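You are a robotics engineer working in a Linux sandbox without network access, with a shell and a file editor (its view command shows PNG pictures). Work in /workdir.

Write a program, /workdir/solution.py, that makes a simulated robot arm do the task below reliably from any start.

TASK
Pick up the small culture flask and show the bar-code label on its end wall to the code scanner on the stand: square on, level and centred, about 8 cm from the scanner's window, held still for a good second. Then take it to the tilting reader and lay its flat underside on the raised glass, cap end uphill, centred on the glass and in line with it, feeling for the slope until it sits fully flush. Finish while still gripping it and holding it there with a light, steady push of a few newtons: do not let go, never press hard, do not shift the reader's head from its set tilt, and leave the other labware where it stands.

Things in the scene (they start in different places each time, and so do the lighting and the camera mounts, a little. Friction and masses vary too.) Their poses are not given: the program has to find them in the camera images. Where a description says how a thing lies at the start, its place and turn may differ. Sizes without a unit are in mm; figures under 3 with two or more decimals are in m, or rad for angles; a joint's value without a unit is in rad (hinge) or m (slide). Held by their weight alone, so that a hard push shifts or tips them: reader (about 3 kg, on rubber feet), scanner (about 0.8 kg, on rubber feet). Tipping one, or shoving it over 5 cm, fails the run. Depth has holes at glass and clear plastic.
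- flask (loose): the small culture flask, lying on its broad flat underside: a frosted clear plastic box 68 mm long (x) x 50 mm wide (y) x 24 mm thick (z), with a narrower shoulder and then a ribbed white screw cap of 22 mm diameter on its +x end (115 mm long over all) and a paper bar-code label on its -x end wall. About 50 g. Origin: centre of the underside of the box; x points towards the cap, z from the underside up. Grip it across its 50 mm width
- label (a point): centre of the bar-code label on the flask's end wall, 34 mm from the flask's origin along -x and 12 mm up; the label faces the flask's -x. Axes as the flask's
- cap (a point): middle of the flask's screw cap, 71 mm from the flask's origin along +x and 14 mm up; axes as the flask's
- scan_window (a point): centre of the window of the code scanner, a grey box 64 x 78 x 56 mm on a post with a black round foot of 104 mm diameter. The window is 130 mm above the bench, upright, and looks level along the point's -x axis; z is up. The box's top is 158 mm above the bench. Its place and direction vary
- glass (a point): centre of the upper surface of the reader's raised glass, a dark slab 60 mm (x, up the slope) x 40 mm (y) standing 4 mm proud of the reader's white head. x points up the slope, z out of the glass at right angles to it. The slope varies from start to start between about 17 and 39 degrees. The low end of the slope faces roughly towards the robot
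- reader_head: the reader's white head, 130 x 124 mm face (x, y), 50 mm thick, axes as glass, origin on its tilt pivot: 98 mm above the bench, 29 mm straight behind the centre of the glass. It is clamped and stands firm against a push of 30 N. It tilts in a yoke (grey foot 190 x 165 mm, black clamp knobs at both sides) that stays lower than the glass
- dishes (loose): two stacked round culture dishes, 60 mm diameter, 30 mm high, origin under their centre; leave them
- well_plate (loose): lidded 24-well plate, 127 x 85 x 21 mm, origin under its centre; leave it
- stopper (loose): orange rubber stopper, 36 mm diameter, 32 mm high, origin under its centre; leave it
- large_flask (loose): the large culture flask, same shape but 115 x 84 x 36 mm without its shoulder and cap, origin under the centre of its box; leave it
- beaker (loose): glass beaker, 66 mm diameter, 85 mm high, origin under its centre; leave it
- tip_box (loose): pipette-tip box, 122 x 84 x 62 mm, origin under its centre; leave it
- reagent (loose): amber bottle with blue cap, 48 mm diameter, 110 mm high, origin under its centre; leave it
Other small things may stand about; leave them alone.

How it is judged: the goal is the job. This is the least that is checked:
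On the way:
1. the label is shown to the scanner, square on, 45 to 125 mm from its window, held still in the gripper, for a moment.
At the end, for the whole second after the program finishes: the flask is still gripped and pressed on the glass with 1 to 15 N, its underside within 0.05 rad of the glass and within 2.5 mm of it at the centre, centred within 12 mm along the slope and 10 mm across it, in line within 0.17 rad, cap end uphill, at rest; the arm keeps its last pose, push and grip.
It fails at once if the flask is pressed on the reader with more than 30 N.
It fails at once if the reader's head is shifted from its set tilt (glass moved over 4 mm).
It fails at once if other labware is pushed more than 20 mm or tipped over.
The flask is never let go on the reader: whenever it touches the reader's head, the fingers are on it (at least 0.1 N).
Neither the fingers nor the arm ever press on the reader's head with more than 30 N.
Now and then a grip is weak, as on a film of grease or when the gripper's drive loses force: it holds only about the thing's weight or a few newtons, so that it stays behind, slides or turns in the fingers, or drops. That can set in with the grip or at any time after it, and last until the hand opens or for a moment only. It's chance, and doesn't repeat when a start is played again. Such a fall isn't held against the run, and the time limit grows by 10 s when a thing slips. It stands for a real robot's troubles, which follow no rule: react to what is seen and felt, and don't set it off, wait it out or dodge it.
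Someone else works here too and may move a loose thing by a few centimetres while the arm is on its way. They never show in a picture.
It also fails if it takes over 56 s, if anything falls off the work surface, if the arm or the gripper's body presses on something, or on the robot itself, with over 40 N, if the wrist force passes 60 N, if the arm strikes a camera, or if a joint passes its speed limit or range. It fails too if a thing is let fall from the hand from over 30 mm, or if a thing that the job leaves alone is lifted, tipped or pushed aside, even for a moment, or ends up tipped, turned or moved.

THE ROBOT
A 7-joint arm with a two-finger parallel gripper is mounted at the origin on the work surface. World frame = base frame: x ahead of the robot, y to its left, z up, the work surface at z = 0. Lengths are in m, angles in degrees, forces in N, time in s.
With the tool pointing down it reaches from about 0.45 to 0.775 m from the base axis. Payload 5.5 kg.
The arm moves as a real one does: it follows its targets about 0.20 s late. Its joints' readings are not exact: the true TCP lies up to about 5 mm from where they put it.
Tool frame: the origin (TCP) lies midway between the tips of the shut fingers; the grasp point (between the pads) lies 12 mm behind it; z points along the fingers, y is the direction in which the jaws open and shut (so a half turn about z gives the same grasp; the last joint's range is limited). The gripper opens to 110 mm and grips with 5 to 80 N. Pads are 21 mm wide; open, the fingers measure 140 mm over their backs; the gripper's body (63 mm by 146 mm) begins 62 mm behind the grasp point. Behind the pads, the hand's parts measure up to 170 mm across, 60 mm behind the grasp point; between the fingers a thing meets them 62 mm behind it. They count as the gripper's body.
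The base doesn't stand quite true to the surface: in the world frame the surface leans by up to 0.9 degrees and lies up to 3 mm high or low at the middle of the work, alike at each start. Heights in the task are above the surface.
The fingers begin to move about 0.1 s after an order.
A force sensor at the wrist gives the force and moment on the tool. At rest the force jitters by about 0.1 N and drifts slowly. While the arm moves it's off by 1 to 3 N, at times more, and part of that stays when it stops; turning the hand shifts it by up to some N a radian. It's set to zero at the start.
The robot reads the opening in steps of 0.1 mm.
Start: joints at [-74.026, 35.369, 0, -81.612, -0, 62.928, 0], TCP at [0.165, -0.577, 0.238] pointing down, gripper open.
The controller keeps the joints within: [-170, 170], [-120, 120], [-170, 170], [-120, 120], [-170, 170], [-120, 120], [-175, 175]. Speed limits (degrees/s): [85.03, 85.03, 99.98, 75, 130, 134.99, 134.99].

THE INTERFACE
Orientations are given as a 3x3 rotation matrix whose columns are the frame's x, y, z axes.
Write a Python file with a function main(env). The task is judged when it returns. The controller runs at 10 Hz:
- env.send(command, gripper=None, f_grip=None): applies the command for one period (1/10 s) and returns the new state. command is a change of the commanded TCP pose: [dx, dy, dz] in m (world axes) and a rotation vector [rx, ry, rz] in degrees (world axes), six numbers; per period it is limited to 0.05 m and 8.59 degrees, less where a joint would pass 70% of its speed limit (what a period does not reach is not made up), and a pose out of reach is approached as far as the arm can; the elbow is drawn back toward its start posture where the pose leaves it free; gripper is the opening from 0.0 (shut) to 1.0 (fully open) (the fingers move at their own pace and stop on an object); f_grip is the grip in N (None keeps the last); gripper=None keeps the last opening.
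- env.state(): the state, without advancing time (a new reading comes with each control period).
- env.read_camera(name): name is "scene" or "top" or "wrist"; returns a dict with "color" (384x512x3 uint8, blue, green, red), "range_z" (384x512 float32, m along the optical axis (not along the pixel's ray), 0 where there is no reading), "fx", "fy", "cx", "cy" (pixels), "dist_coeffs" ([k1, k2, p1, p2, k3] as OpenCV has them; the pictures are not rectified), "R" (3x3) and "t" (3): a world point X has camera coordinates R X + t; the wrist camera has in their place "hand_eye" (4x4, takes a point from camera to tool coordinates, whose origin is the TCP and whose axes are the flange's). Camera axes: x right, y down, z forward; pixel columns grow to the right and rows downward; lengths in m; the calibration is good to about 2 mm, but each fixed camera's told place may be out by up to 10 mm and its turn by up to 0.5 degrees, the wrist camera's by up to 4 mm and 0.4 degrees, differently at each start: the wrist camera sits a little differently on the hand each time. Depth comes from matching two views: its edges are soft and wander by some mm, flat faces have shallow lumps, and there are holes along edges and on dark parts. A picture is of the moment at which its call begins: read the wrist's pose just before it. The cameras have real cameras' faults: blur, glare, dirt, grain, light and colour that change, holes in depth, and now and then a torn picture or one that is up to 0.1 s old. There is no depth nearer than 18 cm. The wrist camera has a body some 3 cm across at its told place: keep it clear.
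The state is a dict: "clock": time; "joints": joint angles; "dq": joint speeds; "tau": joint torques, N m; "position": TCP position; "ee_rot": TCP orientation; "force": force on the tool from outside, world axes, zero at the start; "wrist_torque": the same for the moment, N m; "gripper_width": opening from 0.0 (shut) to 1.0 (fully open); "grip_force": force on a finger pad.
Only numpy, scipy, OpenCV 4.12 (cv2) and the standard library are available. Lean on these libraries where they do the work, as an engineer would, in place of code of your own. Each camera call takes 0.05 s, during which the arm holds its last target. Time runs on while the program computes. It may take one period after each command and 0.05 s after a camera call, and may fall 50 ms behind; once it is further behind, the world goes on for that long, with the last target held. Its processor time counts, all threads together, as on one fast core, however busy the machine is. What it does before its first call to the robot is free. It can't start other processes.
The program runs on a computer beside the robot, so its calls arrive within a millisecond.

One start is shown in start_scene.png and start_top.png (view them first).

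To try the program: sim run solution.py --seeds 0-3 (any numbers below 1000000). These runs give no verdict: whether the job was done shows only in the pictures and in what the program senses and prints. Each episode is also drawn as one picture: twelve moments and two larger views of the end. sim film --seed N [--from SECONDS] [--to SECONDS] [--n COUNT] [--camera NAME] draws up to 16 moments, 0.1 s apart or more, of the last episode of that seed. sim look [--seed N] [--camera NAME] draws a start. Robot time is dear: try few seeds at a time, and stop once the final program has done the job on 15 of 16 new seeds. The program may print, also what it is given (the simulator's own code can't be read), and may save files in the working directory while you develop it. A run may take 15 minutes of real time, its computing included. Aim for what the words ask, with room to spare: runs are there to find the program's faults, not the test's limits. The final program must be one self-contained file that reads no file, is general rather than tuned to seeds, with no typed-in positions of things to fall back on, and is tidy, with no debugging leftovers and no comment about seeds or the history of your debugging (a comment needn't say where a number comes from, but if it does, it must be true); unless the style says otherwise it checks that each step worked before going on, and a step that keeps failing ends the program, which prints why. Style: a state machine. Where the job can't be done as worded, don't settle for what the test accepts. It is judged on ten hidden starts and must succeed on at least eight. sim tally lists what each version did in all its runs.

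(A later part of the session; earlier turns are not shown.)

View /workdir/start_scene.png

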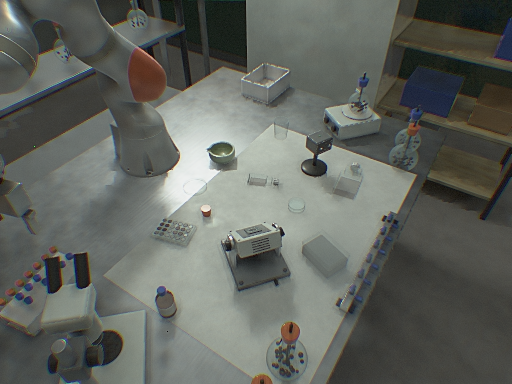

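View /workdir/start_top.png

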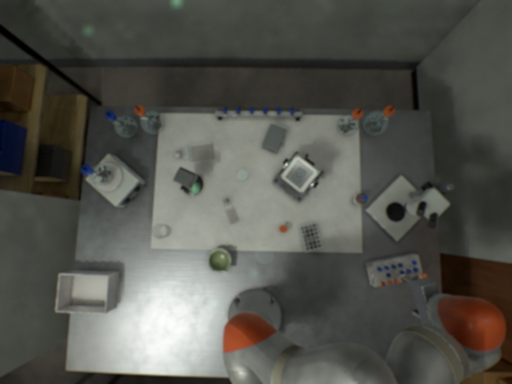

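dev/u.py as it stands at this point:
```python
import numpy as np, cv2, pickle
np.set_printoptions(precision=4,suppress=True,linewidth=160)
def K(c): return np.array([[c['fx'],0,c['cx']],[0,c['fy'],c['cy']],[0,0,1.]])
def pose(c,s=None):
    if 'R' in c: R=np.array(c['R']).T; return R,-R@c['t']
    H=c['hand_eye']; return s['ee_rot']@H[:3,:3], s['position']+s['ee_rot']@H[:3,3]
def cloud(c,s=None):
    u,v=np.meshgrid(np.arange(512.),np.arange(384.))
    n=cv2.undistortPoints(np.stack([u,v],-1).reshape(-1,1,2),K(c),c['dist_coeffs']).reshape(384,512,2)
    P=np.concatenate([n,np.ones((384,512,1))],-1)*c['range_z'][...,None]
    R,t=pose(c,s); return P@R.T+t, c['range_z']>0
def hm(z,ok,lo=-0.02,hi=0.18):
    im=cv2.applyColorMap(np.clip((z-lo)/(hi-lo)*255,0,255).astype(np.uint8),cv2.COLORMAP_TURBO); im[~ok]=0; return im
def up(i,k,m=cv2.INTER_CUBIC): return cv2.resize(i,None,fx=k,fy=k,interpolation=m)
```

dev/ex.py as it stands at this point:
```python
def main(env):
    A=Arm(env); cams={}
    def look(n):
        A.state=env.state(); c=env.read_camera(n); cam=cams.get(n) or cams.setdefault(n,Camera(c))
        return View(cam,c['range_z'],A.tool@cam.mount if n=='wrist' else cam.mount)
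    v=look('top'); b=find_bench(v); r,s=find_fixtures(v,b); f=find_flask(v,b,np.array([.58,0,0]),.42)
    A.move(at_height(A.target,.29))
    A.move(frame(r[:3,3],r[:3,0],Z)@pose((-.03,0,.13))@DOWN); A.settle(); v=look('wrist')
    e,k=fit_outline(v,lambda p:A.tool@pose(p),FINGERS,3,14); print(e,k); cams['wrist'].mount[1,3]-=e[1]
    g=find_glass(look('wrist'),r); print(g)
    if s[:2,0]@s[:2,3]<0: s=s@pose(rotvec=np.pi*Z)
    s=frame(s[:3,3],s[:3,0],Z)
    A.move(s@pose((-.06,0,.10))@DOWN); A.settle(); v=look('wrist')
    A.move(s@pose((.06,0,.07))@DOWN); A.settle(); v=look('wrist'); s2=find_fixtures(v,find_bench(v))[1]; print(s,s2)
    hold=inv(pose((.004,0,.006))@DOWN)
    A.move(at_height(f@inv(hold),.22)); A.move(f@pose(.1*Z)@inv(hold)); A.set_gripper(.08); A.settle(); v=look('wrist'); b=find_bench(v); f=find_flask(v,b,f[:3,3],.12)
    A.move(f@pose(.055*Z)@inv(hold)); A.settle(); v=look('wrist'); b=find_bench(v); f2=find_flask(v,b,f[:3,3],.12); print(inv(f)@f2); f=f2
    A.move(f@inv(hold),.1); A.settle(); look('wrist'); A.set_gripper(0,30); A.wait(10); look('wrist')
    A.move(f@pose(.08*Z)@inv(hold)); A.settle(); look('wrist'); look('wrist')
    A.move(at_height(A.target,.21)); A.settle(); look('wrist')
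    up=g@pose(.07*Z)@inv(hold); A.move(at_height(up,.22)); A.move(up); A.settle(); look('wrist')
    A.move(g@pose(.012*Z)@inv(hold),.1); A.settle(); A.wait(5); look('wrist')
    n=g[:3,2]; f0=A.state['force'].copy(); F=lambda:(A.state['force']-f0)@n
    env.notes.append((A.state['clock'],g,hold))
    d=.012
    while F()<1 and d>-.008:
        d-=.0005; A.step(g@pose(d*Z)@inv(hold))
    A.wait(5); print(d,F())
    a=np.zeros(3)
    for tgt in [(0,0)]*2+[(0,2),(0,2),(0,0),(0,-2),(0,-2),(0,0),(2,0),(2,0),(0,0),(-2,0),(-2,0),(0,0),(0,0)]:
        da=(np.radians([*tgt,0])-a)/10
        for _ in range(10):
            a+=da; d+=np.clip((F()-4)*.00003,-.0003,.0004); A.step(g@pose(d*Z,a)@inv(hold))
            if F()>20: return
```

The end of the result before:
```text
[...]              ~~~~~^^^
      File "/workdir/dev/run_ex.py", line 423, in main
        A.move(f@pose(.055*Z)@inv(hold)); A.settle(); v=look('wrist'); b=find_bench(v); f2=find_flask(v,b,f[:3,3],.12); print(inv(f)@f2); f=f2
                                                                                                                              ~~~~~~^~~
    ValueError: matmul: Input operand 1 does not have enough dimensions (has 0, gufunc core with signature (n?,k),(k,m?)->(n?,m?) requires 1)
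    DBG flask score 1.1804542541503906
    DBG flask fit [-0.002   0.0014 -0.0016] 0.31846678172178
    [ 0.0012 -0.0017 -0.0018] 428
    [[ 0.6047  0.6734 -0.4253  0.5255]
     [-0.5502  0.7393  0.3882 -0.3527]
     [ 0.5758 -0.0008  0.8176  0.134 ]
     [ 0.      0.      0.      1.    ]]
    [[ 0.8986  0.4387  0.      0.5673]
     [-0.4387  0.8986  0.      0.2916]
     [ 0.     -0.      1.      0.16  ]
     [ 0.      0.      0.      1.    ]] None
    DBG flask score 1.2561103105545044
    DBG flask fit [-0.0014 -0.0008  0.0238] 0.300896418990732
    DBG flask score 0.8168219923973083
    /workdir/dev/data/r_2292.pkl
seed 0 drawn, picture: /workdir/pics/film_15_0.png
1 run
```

```bash
cd /workdir/dev; cat > sh.py <<'E'
from u import *
import sys
D=pickle.load(open(sys.argv[1],'rb')); idx=eval(sys.argv[2]); k=float(sys.argv[3]) if len(sys.argv)>3 else .78
t=[]
for i in idx:
    name,st,c=D['shots'][i]
    P,ok=cloud(c,st); im=np.hstack([up(c['color'],k),up(hm(P[...,2],ok),k,0)]); cv2.putText(im,'%d t=%.1f'%(i,st['clock']),(5,20),0,.6,(0,0,255),2); t.append(im)
if len(t)%2: t.append(t[0]*0)
cv2.imwrite('v.png',np.vstack([np.hstack(t[i:i+2]) for i in range(0,len(t),2)])); print(len(D['shots']))
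E
python3 sh.py data/r_2292.pkl "range(3,7)" 1
```

View /workdir/dev/v.png

```text
7
```

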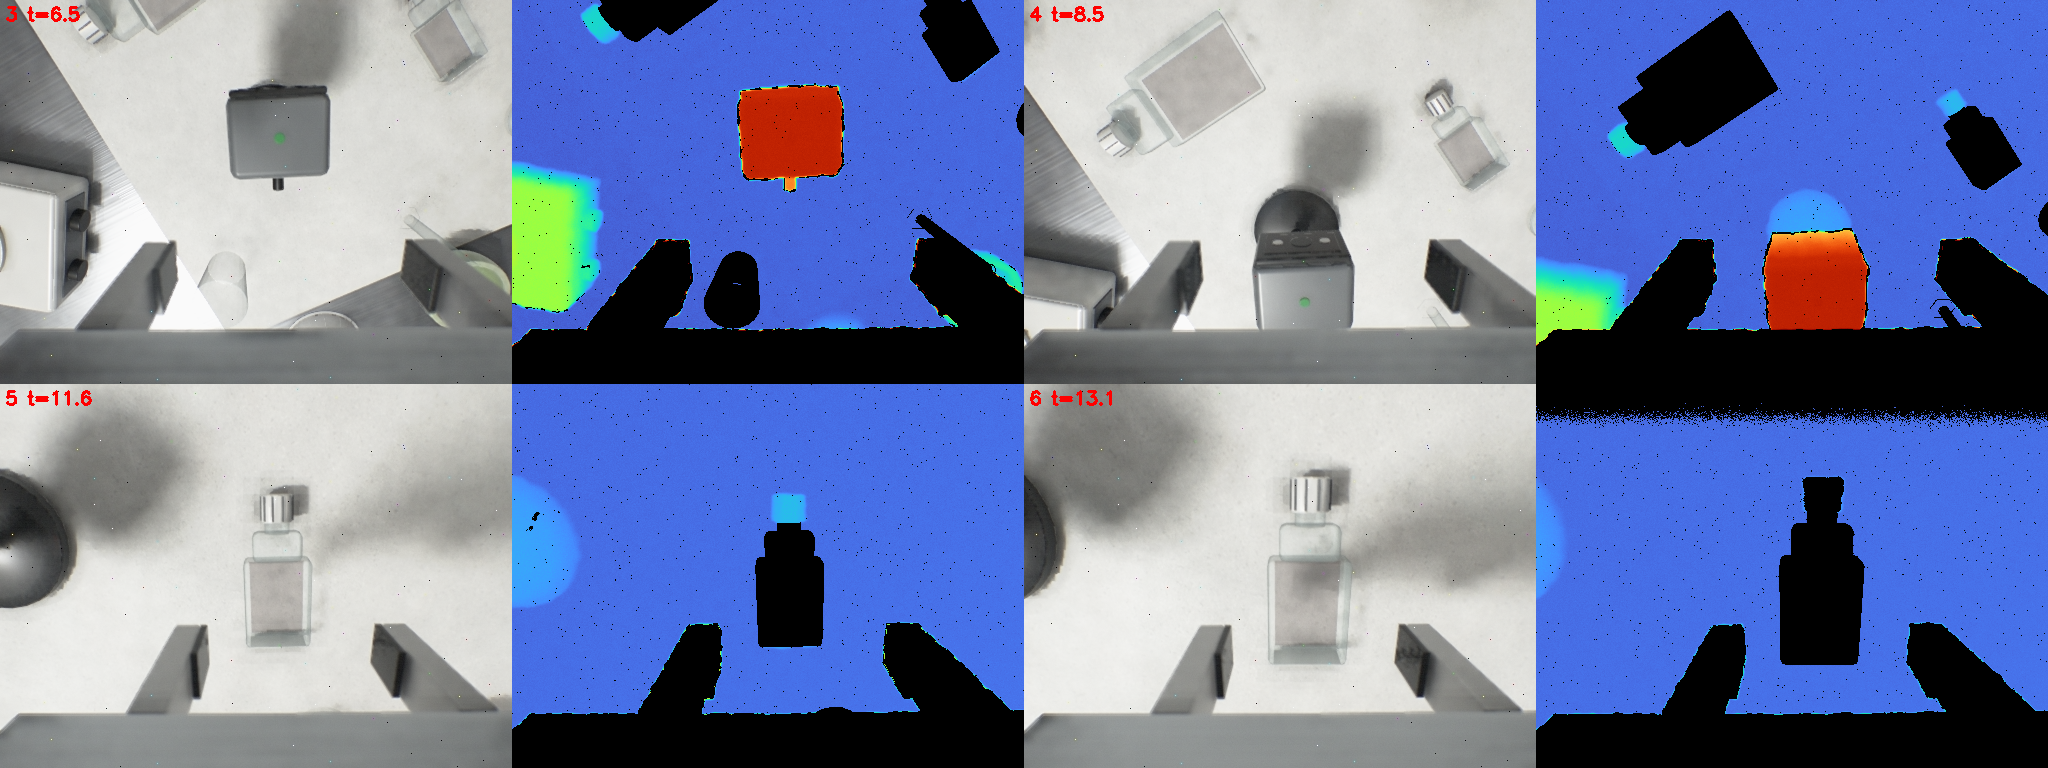

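```bash
cd /workdir/dev; python3 - <<'E'
s=open('ex.py').read()
s=s.replace("    A.move(s@pose((.06,0,.07))@DOWN); A.settle(); v=look('wrist'); s2","    s2").replace("pose(.055*Z)","pose(.085*Z)").replace("(-.06,0,.10)","(-.072,0,.10)")
open('ex.py','w').write(s)
E
cat p1.py p2.py ex.py rec.py > run_ex.py; cd ..; sim run dev/run_ex.py --seeds 0; cd dev; python3 sh.py data/r_2292.pkl "range(6,14)"
cat > fl.py <<'E'
from u import *
import sys
D=pickle.load(open(sys.argv[1],'rb')); t0,g,hold=D['notes'][0]
L=[s for s,_,_ in D['log'] if s['clock']>=t0-.55]
f0=np.mean([s['force'] for s in L[:5]],0); m0=np.mean([s['wrist_torque'] for s in L[:5]],0); R=g[:3,:3]
for s in L:
    T=np.eye(4); T[:3,:3]=s['ee_rot']; T[:3,3]=s['position']; F=np.linalg.inv(g)@T@hold
    print('%.1f'%s['clock'],np.round(F[:3,3]*1e3,2),np.round(np.degrees(cv2.Rodrigues(F[:3,:3])[0].ravel()),2),np.round((s['force']-f0)@R,2),np.round((s['wrist_torque']-m0)@R,3),round(s['grip_force'],1),round(s['gripper_width']*110,1))
E
python3 fl.py data/r_2292.pkl
```

View /workdir/dev/v.png

```text
seed 0: ran (43.6 s, 0.05 s of it while the program computed)
  peaks (forces smoothed over 0.04 s; joint_speed as a share of its limit): {'wrist_N': 19.84, 'joint_speed': 0.47}
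  printed:
    DBG flask score 1.1804542541503906
    DBG flask fit [-0.002   0.0014 -0.0016] 0.31846678172178
    [ 0.0015 -0.0014 -0.0003] 421
    [[ 0.581   0.6946 -0.4243  0.5255]
     [-0.5758  0.7192  0.3889 -0.3527]
     [ 0.5753  0.0184  0.8178  0.134 ]
     [ 0.      0.      0.      1.    ]]
    [[ 0.8986  0.4387  0.      0.5673]
     [-0.4387  0.8986  0.      0.2916]
     [ 0.     -0.      1.      0.16  ]
     [ 0.      0.      0.      1.    ]] [[-0.9218 -0.3877 -0.0005  0.5564]
     [ 0.3877 -0.9218  0.0036  0.2966]
     [-0.0018  0.0032  1.      0.1621]
     [ 0.      0.      0.      1.    ]]
    DBG flask score 1.2552940845489502
    DBG flask fit [-0.0014 -0.0011  0.0241] 0.30088310956150843
    DBG flask score 1.2689353227615356
    DBG flask fit [-0.     -0.      0.0211] 0.3067546602077602
    [[ 1.      0.003   0.0001 -0.    ]
     [-0.003   1.      0.0001 -0.    ]
     [-0.0001 -0.0001  1.     -0.    ]
     [ 0.      0.      0.      1.    ]]
    0.0004999999999999931 19.981199774993613
    /workdir/dev/data/r_2292.pkl
seed 0 drawn, picture: /workdir/pics/film_16_0.png
1 run
23.9 [-0.07 -0.01 12.22] [-0.    0.01  0.  ] [ 0.12  0.04 -0.09] [ 0.001  0.005 -0.   ] 30.0 49.6
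24.1 [-0.07 -0.01 12.08] [-0.    0.01  0.  ] [-0.18 -0.02 -0.07] [ 0.001 -0.003 -0.006] 30.0 49.6
24.1 [-0.06 -0.   12.03] [-0.    0.01  0.  ] [ 0.04 -0.05  0.05] [-0.002 -0.002  0.001] 30.0 49.6
24.2 [-0.06 -0.03 12.  ] [-0.    0.01  0.  ] [0.04 0.03 0.07] [0.001 0.007 0.005] 30.0 49.6
24.4 [-0.05 -0.01 12.  ] [-0.    0.01  0.  ] [-0.02 -0.    0.03] [-0.    -0.007  0.   ] 30.0 49.6
24.4 [-0.06 -0.02 11.99] [-0.    0.01  0.  ] [ 0.02 -0.05 -0.11] [-0.015 -0.008  0.002] 30.0 49.6
24.6 [-0.07 -0.01 11.96] [-0.    0.01  0.  ] [ 0.06 -0.02  0.14] [ 0.004 -0.005 -0.01 ] 30.0 49.6
24.7 [-0.05 -0.01 11.75] [-0.    0.01  0.  ] [-0.21 -0.19  0.1 ] [-0.002 -0.002  0.008] 30.0 49.6
24.8 [-0.06 -0.01 11.38] [-0.    0.01  0.  ] [-0.26 -0.12  0.42] [-0.002  0.007 -0.007] 30.0 49.6
24.9 [-0.07 -0.02 10.93] [-0.    0.01  0.  ] [-0.21 -0.15  0.26] [-0.014  0.005  0.002] 30.0 49.6
25.0 [-0.05 -0.02 10.46] [-0.    0.01  0.  ] [-0.12 -0.37  0.2 ] [0.008 0.001 0.006] 30.0 49.6
25.1 [-0.06 -0.    9.97] [-0.    0.01  0.  ] [-0.16 -0.2   0.11] [-0.008  0.    -0.006] 30.0 49.6
25.2 [-0.06 -0.01  9.46] [-0.    0.01  0.  ] [ 0.08 -0.11  0.1 ] [-0.01  -0.001 -0.004] 30.0 49.6
25.3 [-0.07 -0.    8.97] [-0.    0.01  0.  ] [ 0.06 -0.27  0.13] [-0.005  0.013 -0.007] 30.0 49.6
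25.4 [-0.06  0.01  8.47] [-0.    0.01  0.  ] [-0.01 -0.08  0.25] [ 0.002  0.001 -0.002] 30.0 49.6
25.5 [-0.05 -0.01  7.97] [-0.    0.01 -0.  ] [0.07 0.05 0.19] [ 0.006 -0.002 -0.001] 30.0 49.6
25.6 [-0.05 -0.02  7.47] [-0.    0.01  0.  ] [ 0.27 -0.21 -0.01] [-0.007 -0.009  0.007] 30.0 49.6
25.7 [-0.05 -0.02  6.97] [-0.    0.01  0.  ] [ 0.22 -0.34  0.44] [-0.009 -0.003 -0.006] 30.0 49.6
25.8 [-0.07 -0.02  6.47] [-0.    0.01  0.  ] [ 0.04 -0.34  0.47] [-0.002 -0.004  0.   ] 30.0 49.6
25.9 [-0.06 -0.03  5.97] [-0.    0.01  0.  ] [ 0.01 -0.07  0.4 ] [-0.013  0.004  0.002] 30.0 49.6
26.0 [-0.06 -0.01  5.47] [-0.    0.01  0.  ] [ 0.25 -0.19  0.62] [-0.01  -0.002  0.001] 30.0 49.6
26.1 [-0.06 -0.    4.97] [-0.    0.01  0.  ] [ 0.53 -0.1   0.7 ] [-0.003 -0.009  0.01 ] 30.0 49.6
26.2 [-0.06 -0.01  4.47] [-0.    0.01  0.  ] [ 0.07 -0.42  0.11] [-0.005 -0.009  0.005] 30.0 49.6
26.3 [-0.07 -0.01  3.96] [-0.    0.01  0.  ] [-0.04 -0.05  0.03] [-0.009  0.005  0.002] 30.0 49.6
26.4 [-0.07 -0.01  3.47] [-0.    0.01  0.  ] [ 0.35 -0.35  0.18] [-0.009  0.004  0.003] 30.0 49.6
26.5 [-0.06 -0.    2.97] [-0.    0.01  0.  ] [ 0.12 -0.31  0.39] [-0.014 -0.005 -0.004] 30.0 49.6
26.6 [-0.07 -0.02  2.46] [-0.    0.01  0.  ] [ 0.04 -0.44  0.47] [-0.016 -0.003  0.001] 30.0 49.6
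26.7 [-0.06 -0.02  1.96] [-0.    0.01  0.  ] [-0.2  -0.26  0.11] [-0.013  0.007  0.007] 30.0 49.6
26.8 [-0.06 -0.01  1.48] [-0.    0.01  0.  ] [-0.71 -0.51  4.66] [-0.085  0.055 -0.017] 30.0 49.6
26.9 [-0.12  0.01  1.09] [-0.    0.02  0.  ] [-2.96 -0.71 17.09] [-0.288  0.21  -0.03 ] 30.0 49.6
27.0 [-0.14  0.01  0.86] [-0.    0.02 -0.  ] [-3.68 -0.4  19.6 ] [-0.246  0.298 -0.027] 30.0 49.6
27.1 [-0.15  0.04  0.75] [0.   0.02 0.  ] [-3.65 -0.04 19.75] [-0.204  0.323 -0.024] 30.0 49.6
27.2 [-0.14  0.05  0.69] [0.   0.02 0.  ] [-3.58 -0.17 19.39] [-0.184  0.319 -0.023] 30.0 49.6
27.3 [-0.15  0.06  0.67] [0.   0.02 0.  ] [-3.7   0.01 19.87] [-0.197  0.326 -0.02 ] 30.0 49.6
27.4 [-0.16  0.06  0.69] [0.   0.02 0.  ] [-3.49  0.06 19.31] [-0.189  0.314 -0.014] 30.0 49.6
27.5 [-0.13  0.12  0.84] [0.01 0.02 0.  ] [-2.71  0.96 14.01] [0.027 0.261 0.001] 30.0 49.6
27.6 [-0.09  0.1   1.06] [0.01 0.01 0.01] [-0.92  0.63  5.97] [0.072 0.066 0.014] 30.0 49.6
27.7 [-0.04  0.05  1.31] [0.   0.01 0.  ] [ 0.03 -0.09  0.44] [ 0.004 -0.024 -0.   ] 30.0 49.6
27.8 [-0.05 -0.01  1.48] [-0.    0.01  0.  ] [-0.02 -0.11  0.18] [-0.002  0.008  0.008] 30.0 49.6
27.9 [-0.05 -0.02  1.54] [-0.    0.01  0.  ] [-0.03 -0.29  0.27] [-0.013  0.005  0.009] 30.0 49.6
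28.0 [-0.05 -0.02  1.5 ] [-0.    0.01 -0.  ] [-0.03 -0.22  0.29] [-0.023  0.002  0.005] 30.0 49.6
28.1 [-0.05 -0.04  1.41] [-0.    0.01  0.  ] [ 0.08 -0.15  0.18] [-0.012  0.009  0.008] 30.0 49.6
28.2 [-0.07 -0.04  1.32] [-0.    0.01  0.  ] [-0.2  -0.3   0.34] [-0.024  0.008 -0.008] 30.0 49.6
28.3 [-0.05 -0.02  1.23] [-0.    0.01  0.  ] [-0.35 -0.29  1.86] [-0.06  -0.002 -0.009] 30.0 49.6
28.4 [-0.06 -0.01  1.14] [-0.    0.01 -0.  ] [-0.58 -0.39  4.04] [-0.107  0.038 -0.017] 30.0 49.6
28.5 [-0.07 -0.02  1.07] [-0.    0.01 -0.  ] [-0.9  -0.5   5.68] [-0.139  0.055 -0.001] 30.0 49.6
28.6 [-0.07 -0.03  1.04] [-0.    0.01 -0.  ] [-1.02 -0.27  6.55] [-0.165  0.07  -0.012] 30.0 49.6
28.7 [-0.07 -0.02  1.05] [-0.    0.01  0.  ] [-0.94 -0.36  6.33] [-0.148  0.065 -0.017] 30.0 49.6
28.8 [-0.07  0.    1.08] [-0.    0.01  0.  ] [-0.8  -0.14  5.28] [-0.086  0.058 -0.014] 30.0 49.6
28.9 [-0.08  0.03  1.14] [0.   0.01 0.  ] [-0.64  0.02  4.09] [-0.019  0.058  0.001] 30.0 49.6
29.0 [-0.06  0.03  1.19] [0.   0.01 0.  ] [-0.36  0.41  3.02] [0.034 0.05  0.005] 30.0 49.6
29.1 [-0.05  0.03  1.21] [0.   0.01 0.  ] [-0.36  0.23  2.59] [0.043 0.031 0.008] 30.0 49.6
29.2 [-0.05  0.04  1.21] [0.   0.01 0.  ] [-0.26  0.23  2.39] [0.038 0.016 0.01 ] 30.0 49.6
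29.3 [-0.06  0.02  1.19] [0.   0.01 0.  ] [-0.45  0.25  2.68] [0.031 0.031 0.002] 30.0 49.6
29.4 [-0.07 -0.04  1.16] [-0.    0.02 -0.  ] [-0.44 -0.39  3.55] [-0.088  0.02  -0.02 ] 30.0 49.6
29.5 [-0.09  0.    1.13] [-0.    0.11  0.  ] [-1.03 -0.29  5.61] [-0.152  0.05  -0.019] 30.0 49.6
29.6 [-0.11  0.02  1.12] [-0.    0.26  0.  ] [-1.8   0.16  7.76] [-0.036  0.126 -0.015] 30.0 49.6
29.7 [-0.1   0.04  1.16] [0.   0.44 0.  ] [-1.81  0.35  9.21] [-0.065  0.135 -0.007] 30.0 49.6
29.8 [-0.1   0.05  1.23] [0.   0.63 0.  ] [-1.96  0.36 10.52] [-0.064  0.133 -0.005] 30.0 49.6
29.9 [-0.1   0.05  1.34] [0.   0.83 0.  ] [-1.89  0.5   9.64] [-0.068  0.113 -0.007] 30.0 49.6
30.0 [-0.06  0.03  1.49] [0.   1.02 0.  ] [-1.49  0.36  8.22] [-0.042  0.067 -0.005] 30.0 49.6
30.1 [-0.04  0.05  1.64] [0.   1.22 0.  ] [-0.64  0.11  6.98] [-0.018  0.018 -0.006] 30.0 49.6
30.2 [-0.04  0.05  1.78] [0.   1.42 0.  ] [-0.45  0.34  5.63] [ 0.005 -0.026  0.011] 30.0 49.6
30.3 [-0.02  0.04  1.9 ] [0.   1.61 0.  ] [-0.26  0.57  5.21] [ 0.008 -0.055 -0.   ] 30.0 49.6
30.4 [0.   0.04 1.99] [0.  1.8 0. ] [-0.23  0.64  5.38] [ 0.018 -0.039 -0.002] 30.0 49.6
30.5 [0.01 0.03 2.06] [ 0.    1.91 -0.  ] [-0.16  0.59  5.14] [ 0.014 -0.062  0.009] 30.0 49.6
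30.6 [ 0.03 -0.01  2.11] [-0.    1.96 -0.  ] [ 0.33 -0.21  4.66] [-0.112 -0.118 -0.001] 30.0 49.6
30.7 [ 0.03 -0.02  2.15] [-0.    1.98 -0.  ] [ 0.23 -0.12  4.02] [-0.104 -0.14   0.007] 30.0 49.6
30.8 [ 0.06 -0.01  2.18] [ 0.    1.99 -0.  ] [ 0.55 -0.08  3.34] [-0.092 -0.215  0.006] 30.0 49.6
30.9 [0.06 0.01 2.19] [ 0.    1.99 -0.  ] [ 0.72 -0.06  3.19] [-0.09  -0.186  0.015] 30.0 49.6
31.0 [0.05 0.   2.19] [ 0.    1.99 -0.  ] [ 0.75 -0.14  3.19] [-0.076 -0.206  0.005] 30.0 49.6
31.1 [ 0.05 -0.01  2.18] [-0.    1.99 -0.  ] [ 0.73 -0.07  3.47] [-0.083 -0.216  0.017] 30.0 49.6
31.2 [0.06 0.   2.17] [ 0.    1.99 -0.  ] [ 0.68 -0.01  3.72] [-0.096 -0.205  0.011] 30.0 49.6
31.3 [0.06 0.01 2.16] [0.   1.99 0.  ] [ 0.63 -0.07  4.09] [-0.094 -0.196  0.013] 30.0 49.6
31.4 [0.05 0.07 2.15] [0.   1.98 0.01] [0.52 0.21 4.06] [-0.034 -0.177  0.003] 30.0 49.6
31.5 [0.04 0.06 2.14] [0.  1.9 0. ] [0.38 0.59 3.44] [ 0.061 -0.141  0.014] 30.0 49.6
31.6 [0.03 0.06 2.13] [0.   1.75 0.  ] [0.63 0.34 1.99] [ 0.053 -0.148  0.014] 30.0 49.6
31.7 [-0.    0.03  2.11] [0.   1.58 0.  ] [0.37 0.22 1.13] [ 0.013 -0.099  0.014] 30.0 49.6
31.8 [-0.04  0.    2.07] [-0.    1.39 -0.  ] [0.37 0.08 0.58] [-0.004 -0.056  0.011] 30.0 49.6
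31.9 [-0.04  0.    2.  ] [-0.    1.19 -0.  ] [0.13 0.   0.16] [-0.001 -0.048  0.007] 30.0 49.6
32.0 [-0.08 -0.01  1.92] [-0.  1. -0.] [0.18 0.12 0.3 ] [ 0.001 -0.023  0.003] 30.0 49.6
32.1 [-0.07 -0.01  1.83] [-0.   0.8  0. ] [0.14 0.08 0.34] [ 0.004 -0.021  0.007] 30.0 49.6
32.2 [-0.06 -0.01  1.73] [-0.   0.6  0. ] [0.21 0.03 0.25] [-0.006 -0.017  0.001] 30.0 49.6
32.3 [-0.06 -0.01  1.62] [-0.   0.4  0. ] [0.29 0.16 0.15] [ 0.012 -0.01   0.016] 30.0 49.6
32.4 [-0.06 -0.01  1.51] [-0.   0.2  0. ] [0.01 0.2  0.45] [-0.002 -0.004 -0.002] 30.0 49.6
32.5 [-0.05 -0.    1.41] [-0. -0.  0.] [-0.09  0.29  0.5 ] [-0.008 -0.002 -0.002] 30.0 49.6
32.6 [-0.06 -0.    1.29] [-0.  -0.2  0. ] [ 0.31 -0.29  0.28] [-0.002  0.002  0.004] 30.0 49.6
32.7 [-0.06 -0.01  1.19] [-0.  -0.4  0. ] [0.34 0.04 0.37] [ 0.001 -0.008  0.001] 30.0 49.6
32.8 [-0.07 -0.01  1.09] [-0.  -0.6 -0. ] [ 0.24 -0.2   0.35] [-0.007  0.018 -0.003] 30.0 49.6
32.9 [-0.07 -0.01  0.98] [-0.  -0.8  0. ] [ 0.19 -0.22  0.29] [-0.019  0.027  0.005] 30.0 49.6
33.0 [-0.06  0.01  0.88] [-0. -1.  0.] [ 0.2  -0.4   0.61] [-0.03   0.021 -0.002] 30.0 49.6
33.1 [-0.07 -0.    0.76] [-0.  -1.2  0. ] [ 0.15 -0.01  0.72] [-0.008  0.023  0.007] 30.0 49.6
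33.2 [-0.07 -0.01  0.66] [-0.  -1.4  0. ] [0.26 0.08 0.32] [-0.006  0.03   0.005] 30.0 49.6
33.3 [-0.06  0.01  0.56] [-0.  -1.6  0. ] [0.17 0.16 0.32] [-0.018  0.03   0.006] 30.0 49.6
33.4 [-0.08 -0.02  0.46] [-0.   -1.79  0.  ] [0.1  0.12 0.33] [-0.011  0.048 -0.002] 30.0 49.6
33.5 [-0.09  0.01  0.36] [-0.  -1.9  0. ] [0.1  0.19 0.28] [ 0.006  0.049 -0.011] 30.0 49.6
33.6 [-0.08 -0.03  0.25] [-0.   -1.95  0.  ] [0.   0.1  0.85] [-0.017  0.057 -0.001] 30.0 49.6
33.7 [-0.09 -0.01  0.16] [-0.   -1.97  0.  ] [-0.45  0.16  3.19] [-0.047  0.092 -0.006] 30.0 49.6
33.8 [-0.08  0.01  0.09] [-0.   -1.98  0.  ] [-0.88  0.14  5.53] [-0.085  0.12  -0.017] 30.0 49.6
33.9 [-0.08 -0.01  0.05] [-0.   -1.99  0.  ] [-1.16 -0.02  7.15] [-0.127  0.116 -0.024] 30.0 49.6
34.0 [-0.1  -0.    0.04] [-0.   -1.99  0.  ] [-1.06 -0.03  7.17] [-0.129  0.13  -0.013] 30.0 49.6
34.1 [-0.09 -0.01  0.08] [-0.   -1.99  0.  ] [-0.99  0.04  5.75] [-0.094  0.114 -0.021] 30.0 49.6
34.2 [-0.08  0.01  0.14] [-0.   -1.99  0.  ] [-0.65  0.1   3.74] [-0.054  0.101 -0.011] 30.0 49.6
34.3 [-0.08 -0.01  0.19] [-0.   -1.99  0.  ] [-0.36  0.06  2.1 ] [-0.017  0.087 -0.004] 30.0 49.6
34.4 [-0.1  -0.08  0.2 ] [-0.01 -1.97 -0.  ] [-0.2  -0.28  1.46] [-0.084  0.056 -0.004] 30.0 49.6
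34.5 [-0.08 -0.04  0.2 ] [-0.01 -1.89 -0.  ] [-0.11 -0.41  2.93] [-0.13   0.043 -0.026] 30.0 49.6
34.6 [-0.11  0.    0.17] [-0.   -1.74  0.  ] [-0.85  0.14  5.94] [-0.02   0.118 -0.016] 30.0 49.6
34.7 [-0.12  0.03  0.17] [ 0.   -1.56  0.  ] [-1.46  0.29  9.55] [-0.09   0.122 -0.006] 30.0 49.6
34.8 [-0.1   0.04  0.21] [ 0.   -1.37  0.  ] [-1.99  0.37 11.58] [-0.123  0.137 -0.012] 30.0 49.6
34.9 [-0.09  0.03  0.3 ] [ 0.   -1.18  0.  ] [-1.97  0.17 11.61] [-0.104  0.122 -0.016] 30.0 49.6
35.0 [-0.08  0.03  0.45] [ 0.   -0.98 -0.  ] [-1.44  0.18  9.01] [-0.072  0.104 -0.019] 30.0 49.6
35.1 [-0.06  0.04  0.63] [ 0.   -0.78  0.  ] [-0.56  0.47  6.47] [-0.026  0.057 -0.012] 30.0 49.6
35.2 [-0.05  0.04  0.79] [ 0.   -0.58  0.  ] [-0.61  0.38  4.77] [0.003 0.018 0.004] 30.0 49.6
35.3 [-0.04  0.03  0.91] [ 0.   -0.39  0.  ] [-0.32  0.    4.44] [ 0.013 -0.005  0.008] 30.0 49.6
35.4 [-0.02  0.03  0.99] [ 0.01 -0.2   0.  ] [-0.32  0.12  4.34] [-0.031 -0.015 -0.001] 30.0 49.6
35.5 [-0.02  0.03  1.04] [ 0.1  -0.09  0.  ] [-0.16 -0.13  5.34] [-0.069 -0.03  -0.007] 30.0 49.6
35.6 [0.01 0.06 1.08] [ 0.25 -0.04  0.  ] [-0.09 -0.11  6.05] [-0.075 -0.109  0.01 ] 30.0 49.6
35.7 [0.01 0.03 1.12] [ 0.43 -0.01  0.  ] [-0.2  -0.15  6.58] [-0.091 -0.094  0.   ] 30.0 49.6
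35.8 [0.01 0.02 1.17] [ 0.62 -0.01 -0.  ] [-0.16 -0.12  6.75] [-0.122 -0.108  0.016] 30.0 49.6
35.9 [0.01 0.01 1.24] [ 0.81 -0.   -0.  ] [ 0.05 -0.47  7.  ] [-0.149 -0.118  0.017] 30.0 49.6
36.0 [0.02 0.01 1.3 ] [ 1.01 -0.   -0.  ] [ 0.27 -0.42  6.58] [-0.161 -0.132  0.014] 30.0 49.6
36.1 [0.03 0.   1.39] [ 1.21 -0.   -0.  ] [ 0.4  -0.49  6.1 ] [-0.182 -0.146  0.013] 30.0 49.6
36.2 [ 0.03 -0.01  1.47] [ 1.41 -0.   -0.  ] [ 0.41 -0.63  5.55] [-0.188 -0.157  0.022] 30.0 49.6
36.3 [ 0.02 -0.03  1.53] [ 1.61 -0.   -0.  ] [ 0.33 -0.49  5.23] [-0.216 -0.146  0.013] 30.0 49.6
36.4 [ 0.02 -0.04  1.6 ] [ 1.8 -0.  -0. ] [ 0.04 -0.38  5.07] [-0.199 -0.155  0.025] 30.0 49.6
36.5 [ 0.04 -0.05  1.66] [ 1.91 -0.   -0.  ] [ 0.23 -0.43  4.78] [-0.184 -0.141  0.032] 30.0 49.6
36.6 [ 0.04 -0.06  1.69] [ 1.96 -0.   -0.  ] [ 0.23 -0.42  4.26] [-0.21  -0.136  0.025] 30.0 49.6
36.7 [ 0.04 -0.07  1.72] [ 1.98 -0.   -0.  ] [ 0.35 -0.74  3.86] [-0.233 -0.153  0.021] 30.0 49.6
36.8 [ 0.05 -0.08  1.75] [ 1.99 -0.   -0.01] [ 0.4  -0.95  3.55] [-0.289 -0.154  0.024] 30.0 49.6
36.9 [ 0.04 -0.07  1.76] [ 1.99 -0.   -0.  ] [ 0.49 -0.93  3.39] [-0.264 -0.151  0.014] 30.0 49.6
37.0 [ 0.05 -0.07  1.76] [ 1.99 -0.   -0.01] [ 0.51 -0.86  3.56] [-0.277 -0.16   0.022] 30.0 49.6
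37.1 [ 0.03 -0.08  1.75] [ 1.99 -0.   -0.  ] [ 0.59 -0.93  3.51] [-0.282 -0.146  0.016] 30.0 49.6
37.2 [ 0.05 -0.07  1.74] [ 2.   -0.   -0.01] [ 0.48 -1.04  3.59] [-0.293 -0.168  0.018] 30.0 49.6
37.3 [ 0.04 -0.06  1.73] [ 2. -0. -0.] [ 0.47 -1.    3.79] [-0.297 -0.143  0.013] 30.0 49.6
37.4 [ 0.04 -0.02  1.72] [ 1.99 -0.   -0.  ] [ 0.38 -0.33  4.04] [-0.146 -0.131  0.032] 30.0 49.6
37.5 [ 0.02 -0.04  1.71] [ 1.9  -0.   -0.01] [ 0.49 -0.23  3.52] [-0.115 -0.114  0.034] 30.0 49.6
37.6 [-0.01 -0.03  1.69] [ 1.75  0.   -0.  ] [ 0.07 -0.21  2.87] [-0.102 -0.103  0.036] 30.0 49.6
37.7 [-0.02 -0.01  1.68] [ 1.57  0.   -0.  ] [ 0.52 -0.24  2.24] [-0.084 -0.088  0.031] 30.0 49.6
37.8 [-0.01  0.01  1.66] [ 1.38  0.   -0.  ] [ 0.41 -0.16  1.82] [-0.06  -0.094  0.033] 30.0 49.6
37.9 [-0.01 -0.01  1.62] [ 1.19  0.   -0.  ] [ 0.69 -0.31  1.81] [-0.044 -0.1    0.029] 30.0 49.6
38.0 [-0.05 -0.    1.57] [ 0.99  0.01 -0.  ] [0.29 0.21 1.21] [-0.018 -0.083  0.025] 30.0 49.6
38.1 [-0.03  0.    1.51] [0.79 0.   0.  ] [0.57 0.04 1.44] [-0.009 -0.065  0.024] 30.0 49.6
38.2 [-0.07  0.02  1.44] [0.59 0.01 0.  ] [ 0.64 -0.02  1.29] [ 0.002 -0.062  0.023] 30.0 49.6
38.3 [-0.04  0.02  1.38] [0.39 0.01 0.  ] [0.34 0.38 0.99] [ 0.034 -0.054  0.021] 30.0 49.6
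38.4 [-0.04  0.01  1.3 ] [0.19 0.01 0.  ] [0.56 0.13 1.49] [ 0.049 -0.052  0.026] 30.0 49.6
38.5 [-0.05  0.02  1.22] [-0.01  0.01  0.  ] [0.31 0.41 1.7 ] [ 0.072 -0.037  0.019] 30.0 49.6
38.6 [-0.04  0.05  1.15] [-0.21  0.01  0.  ] [-0.17  0.48  2.14] [ 0.079 -0.021  0.008] 30.0 49.6
38.7 [-0.05  0.06  1.08] [-0.41  0.01  0.  ] [-0.23  0.86  2.96] [ 0.141 -0.003  0.003] 30.0 49.6
38.8 [-0.07  0.06  1.03] [-0.61  0.01  0.  ] [-0.41  0.9   4.86] [0.186 0.022 0.019] 30.0 49.6
38.9 [-0.08  0.06  0.99] [-0.81  0.01  0.  ] [-0.66  0.63  6.48] [0.234 0.051 0.018] 30.0 49.6
39.0 [-0.07  0.1   1.01] [-1.    0.01  0.01] [-1.08  0.91  7.55] [0.26  0.072 0.017] 30.0 49.6
39.1 [-0.07  0.1   1.04] [-1.2   0.01  0.01] [-1.32  1.09  7.68] [0.294 0.09  0.016] 30.0 49.6
39.2 [-0.07  0.1   1.11] [-1.4   0.01  0.01] [-1.51  1.06  6.68] [0.319 0.072 0.009] 30.0 49.6
39.3 [-0.07  0.11  1.2 ] [-1.6   0.01  0.  ] [-0.98  1.14  5.68] [0.344 0.063 0.005] 30.0 49.6
39.4 [-0.05  0.12  1.28] [-1.79  0.01  0.01] [-0.59  1.04  4.78] [ 0.315  0.042 -0.003] 30.0 49.6
39.5 [-0.05  0.13  1.35] [-1.9   0.    0.01] [-0.57  0.83  3.92] [ 0.26   0.02  -0.008] 30.0 49.6
39.6 [-0.02  0.1   1.4 ] [-1.96  0.    0.01] [-0.27  0.99  3.02] [ 0.236 -0.013 -0.02 ] 30.0 49.6
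39.7 [-0.    0.09  1.42] [-1.98 -0.    0.01] [0.08 0.89 2.67] [ 0.235 -0.054 -0.015] 30.0 49.6
39.8 [-0.01  0.09  1.42] [-1.99  0.    0.01] [-0.17  0.89  2.72] [ 0.253 -0.049 -0.01 ] 30.0 49.6
39.9 [0.   0.09 1.41] [-1.99 -0.    0.01] [-0.07  1.06  3.05] [ 0.253 -0.049 -0.003] 30.0 49.6
40.0 [0.   0.08 1.38] [-1.99 -0.    0.  ] [-0.21  1.02  3.58] [ 0.257 -0.039 -0.015] 30.0 49.6
40.1 [0.01 0.06 1.36] [-1.99 -0.    0.  ] [-0.29  0.69  4.12] [ 0.216 -0.052 -0.016] 30.0 49.6
40.2 [0.01 0.05 1.34] [-2. -0.  0.] [-0.26  0.67  4.44] [ 0.183 -0.045 -0.031] 30.0 49.6
40.3 [0.01 0.04 1.33] [-2. -0.  0.] [-0.29  0.45  4.47] [ 0.162 -0.05  -0.029] 30.0 49.6
40.4 [-0.    0.03  1.34] [-1.99  0.   -0.  ] [-0.1   0.21  4.24] [ 0.089 -0.065 -0.039] 30.0 49.6
40.5 [-0.01  0.1   1.34] [-1.89  0.    0.01] [-0.07  0.79  3.55] [ 0.202 -0.033 -0.021] 30.0 49.6
40.6 [-0.    0.08  1.35] [-1.75  0.    0.  ] [-0.17  0.93  2.84] [ 0.204 -0.057 -0.028] 30.0 49.6
40.7 [-0.02  0.07  1.34] [-1.57  0.    0.  ] [0.39 0.63 2.1 ] [ 0.177 -0.073 -0.007] 30.0 49.6
40.8 [-0.01  0.05  1.32] [-1.38  0.    0.  ] [0.12 0.44 1.62] [ 0.119 -0.07  -0.016] 30.0 49.6
40.9 [-0.01  0.04  1.27] [-1.19  0.    0.  ] [0.21 0.43 1.64] [ 0.112 -0.069 -0.026] 30.0 49.6
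41.0 [-0.02  0.02  1.23] [-0.99  0.    0.  ] [0.09 0.11 1.59] [ 0.074 -0.075 -0.016] 30.0 49.6
41.1 [-0.02  0.02  1.17] [-0.79  0.    0.  ] [0.25 0.03 2.07] [ 0.043 -0.085 -0.009] 30.0 49.6
41.2 [-0.02  0.02  1.1 ] [-0.59  0.    0.  ] [0.13 0.05 2.46] [ 0.018 -0.089 -0.012] 30.0 49.6
41.3 [-0.   -0.01  1.06] [-0.39  0.   -0.  ] [0.06 0.09 3.74] [-0.046 -0.091 -0.006] 30.0 49.6
41.4 [-0.01 -0.02  1.02] [-0.2  0.  -0. ] [-0.23 -0.04  5.52] [-0.061 -0.059 -0.007] 30.0 49.6
41.5 [-0.01 -0.02  1.01] [-0.09  0.   -0.  ] [-0.66  0.06  6.53] [-0.09  -0.038 -0.012] 30.0 49.6
41.6 [ 0.   -0.02  1.03] [-0.04  0.   -0.  ] [-0.53  0.03  6.32] [-0.134 -0.037 -0.019] 30.0 49.6
41.7 [ 0.02 -0.09  1.06] [-0.02  0.   -0.01] [-0.13 -0.78  5.29] [-0.283 -0.109 -0.027] 30.0 49.6
41.8 [ 0.02 -0.08  1.11] [-0.01 -0.   -0.01] [ 0.13 -0.85  3.98] [-0.255 -0.11  -0.014] 30.0 49.6
41.9 [ 0.03 -0.07  1.16] [-0.01 -0.   -0.  ] [ 0.29 -0.68  2.94] [-0.2   -0.112 -0.   ] 30.0 49.6
42.0 [ 0.03 -0.06  1.18] [-0.01 -0.   -0.  ] [ 0.29 -0.36  2.56] [-0.161 -0.1   -0.013] 30.0 49.6
42.1 [ 0.01 -0.05  1.18] [-0. -0. -0.] [ 0.23 -0.47  2.41] [-0.16  -0.118 -0.011] 30.0 49.6
42.2 [ 0.01 -0.05  1.16] [-0. -0. -0.] [ 0.02 -0.4   2.97] [-0.158 -0.1   -0.029] 30.0 49.6
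42.3 [ 0.01 -0.06  1.13] [-0.  0. -0.] [ 0.11 -0.55  3.49] [-0.179 -0.094 -0.016] 30.0 49.6
Traceback (most recent call last):
  File "/workdir/dev/sh.py", line 6, in <module>
    name,st,c=D['shots'][i]
              ~~~~~~~~~~^^^
IndexError: list index out of range
```

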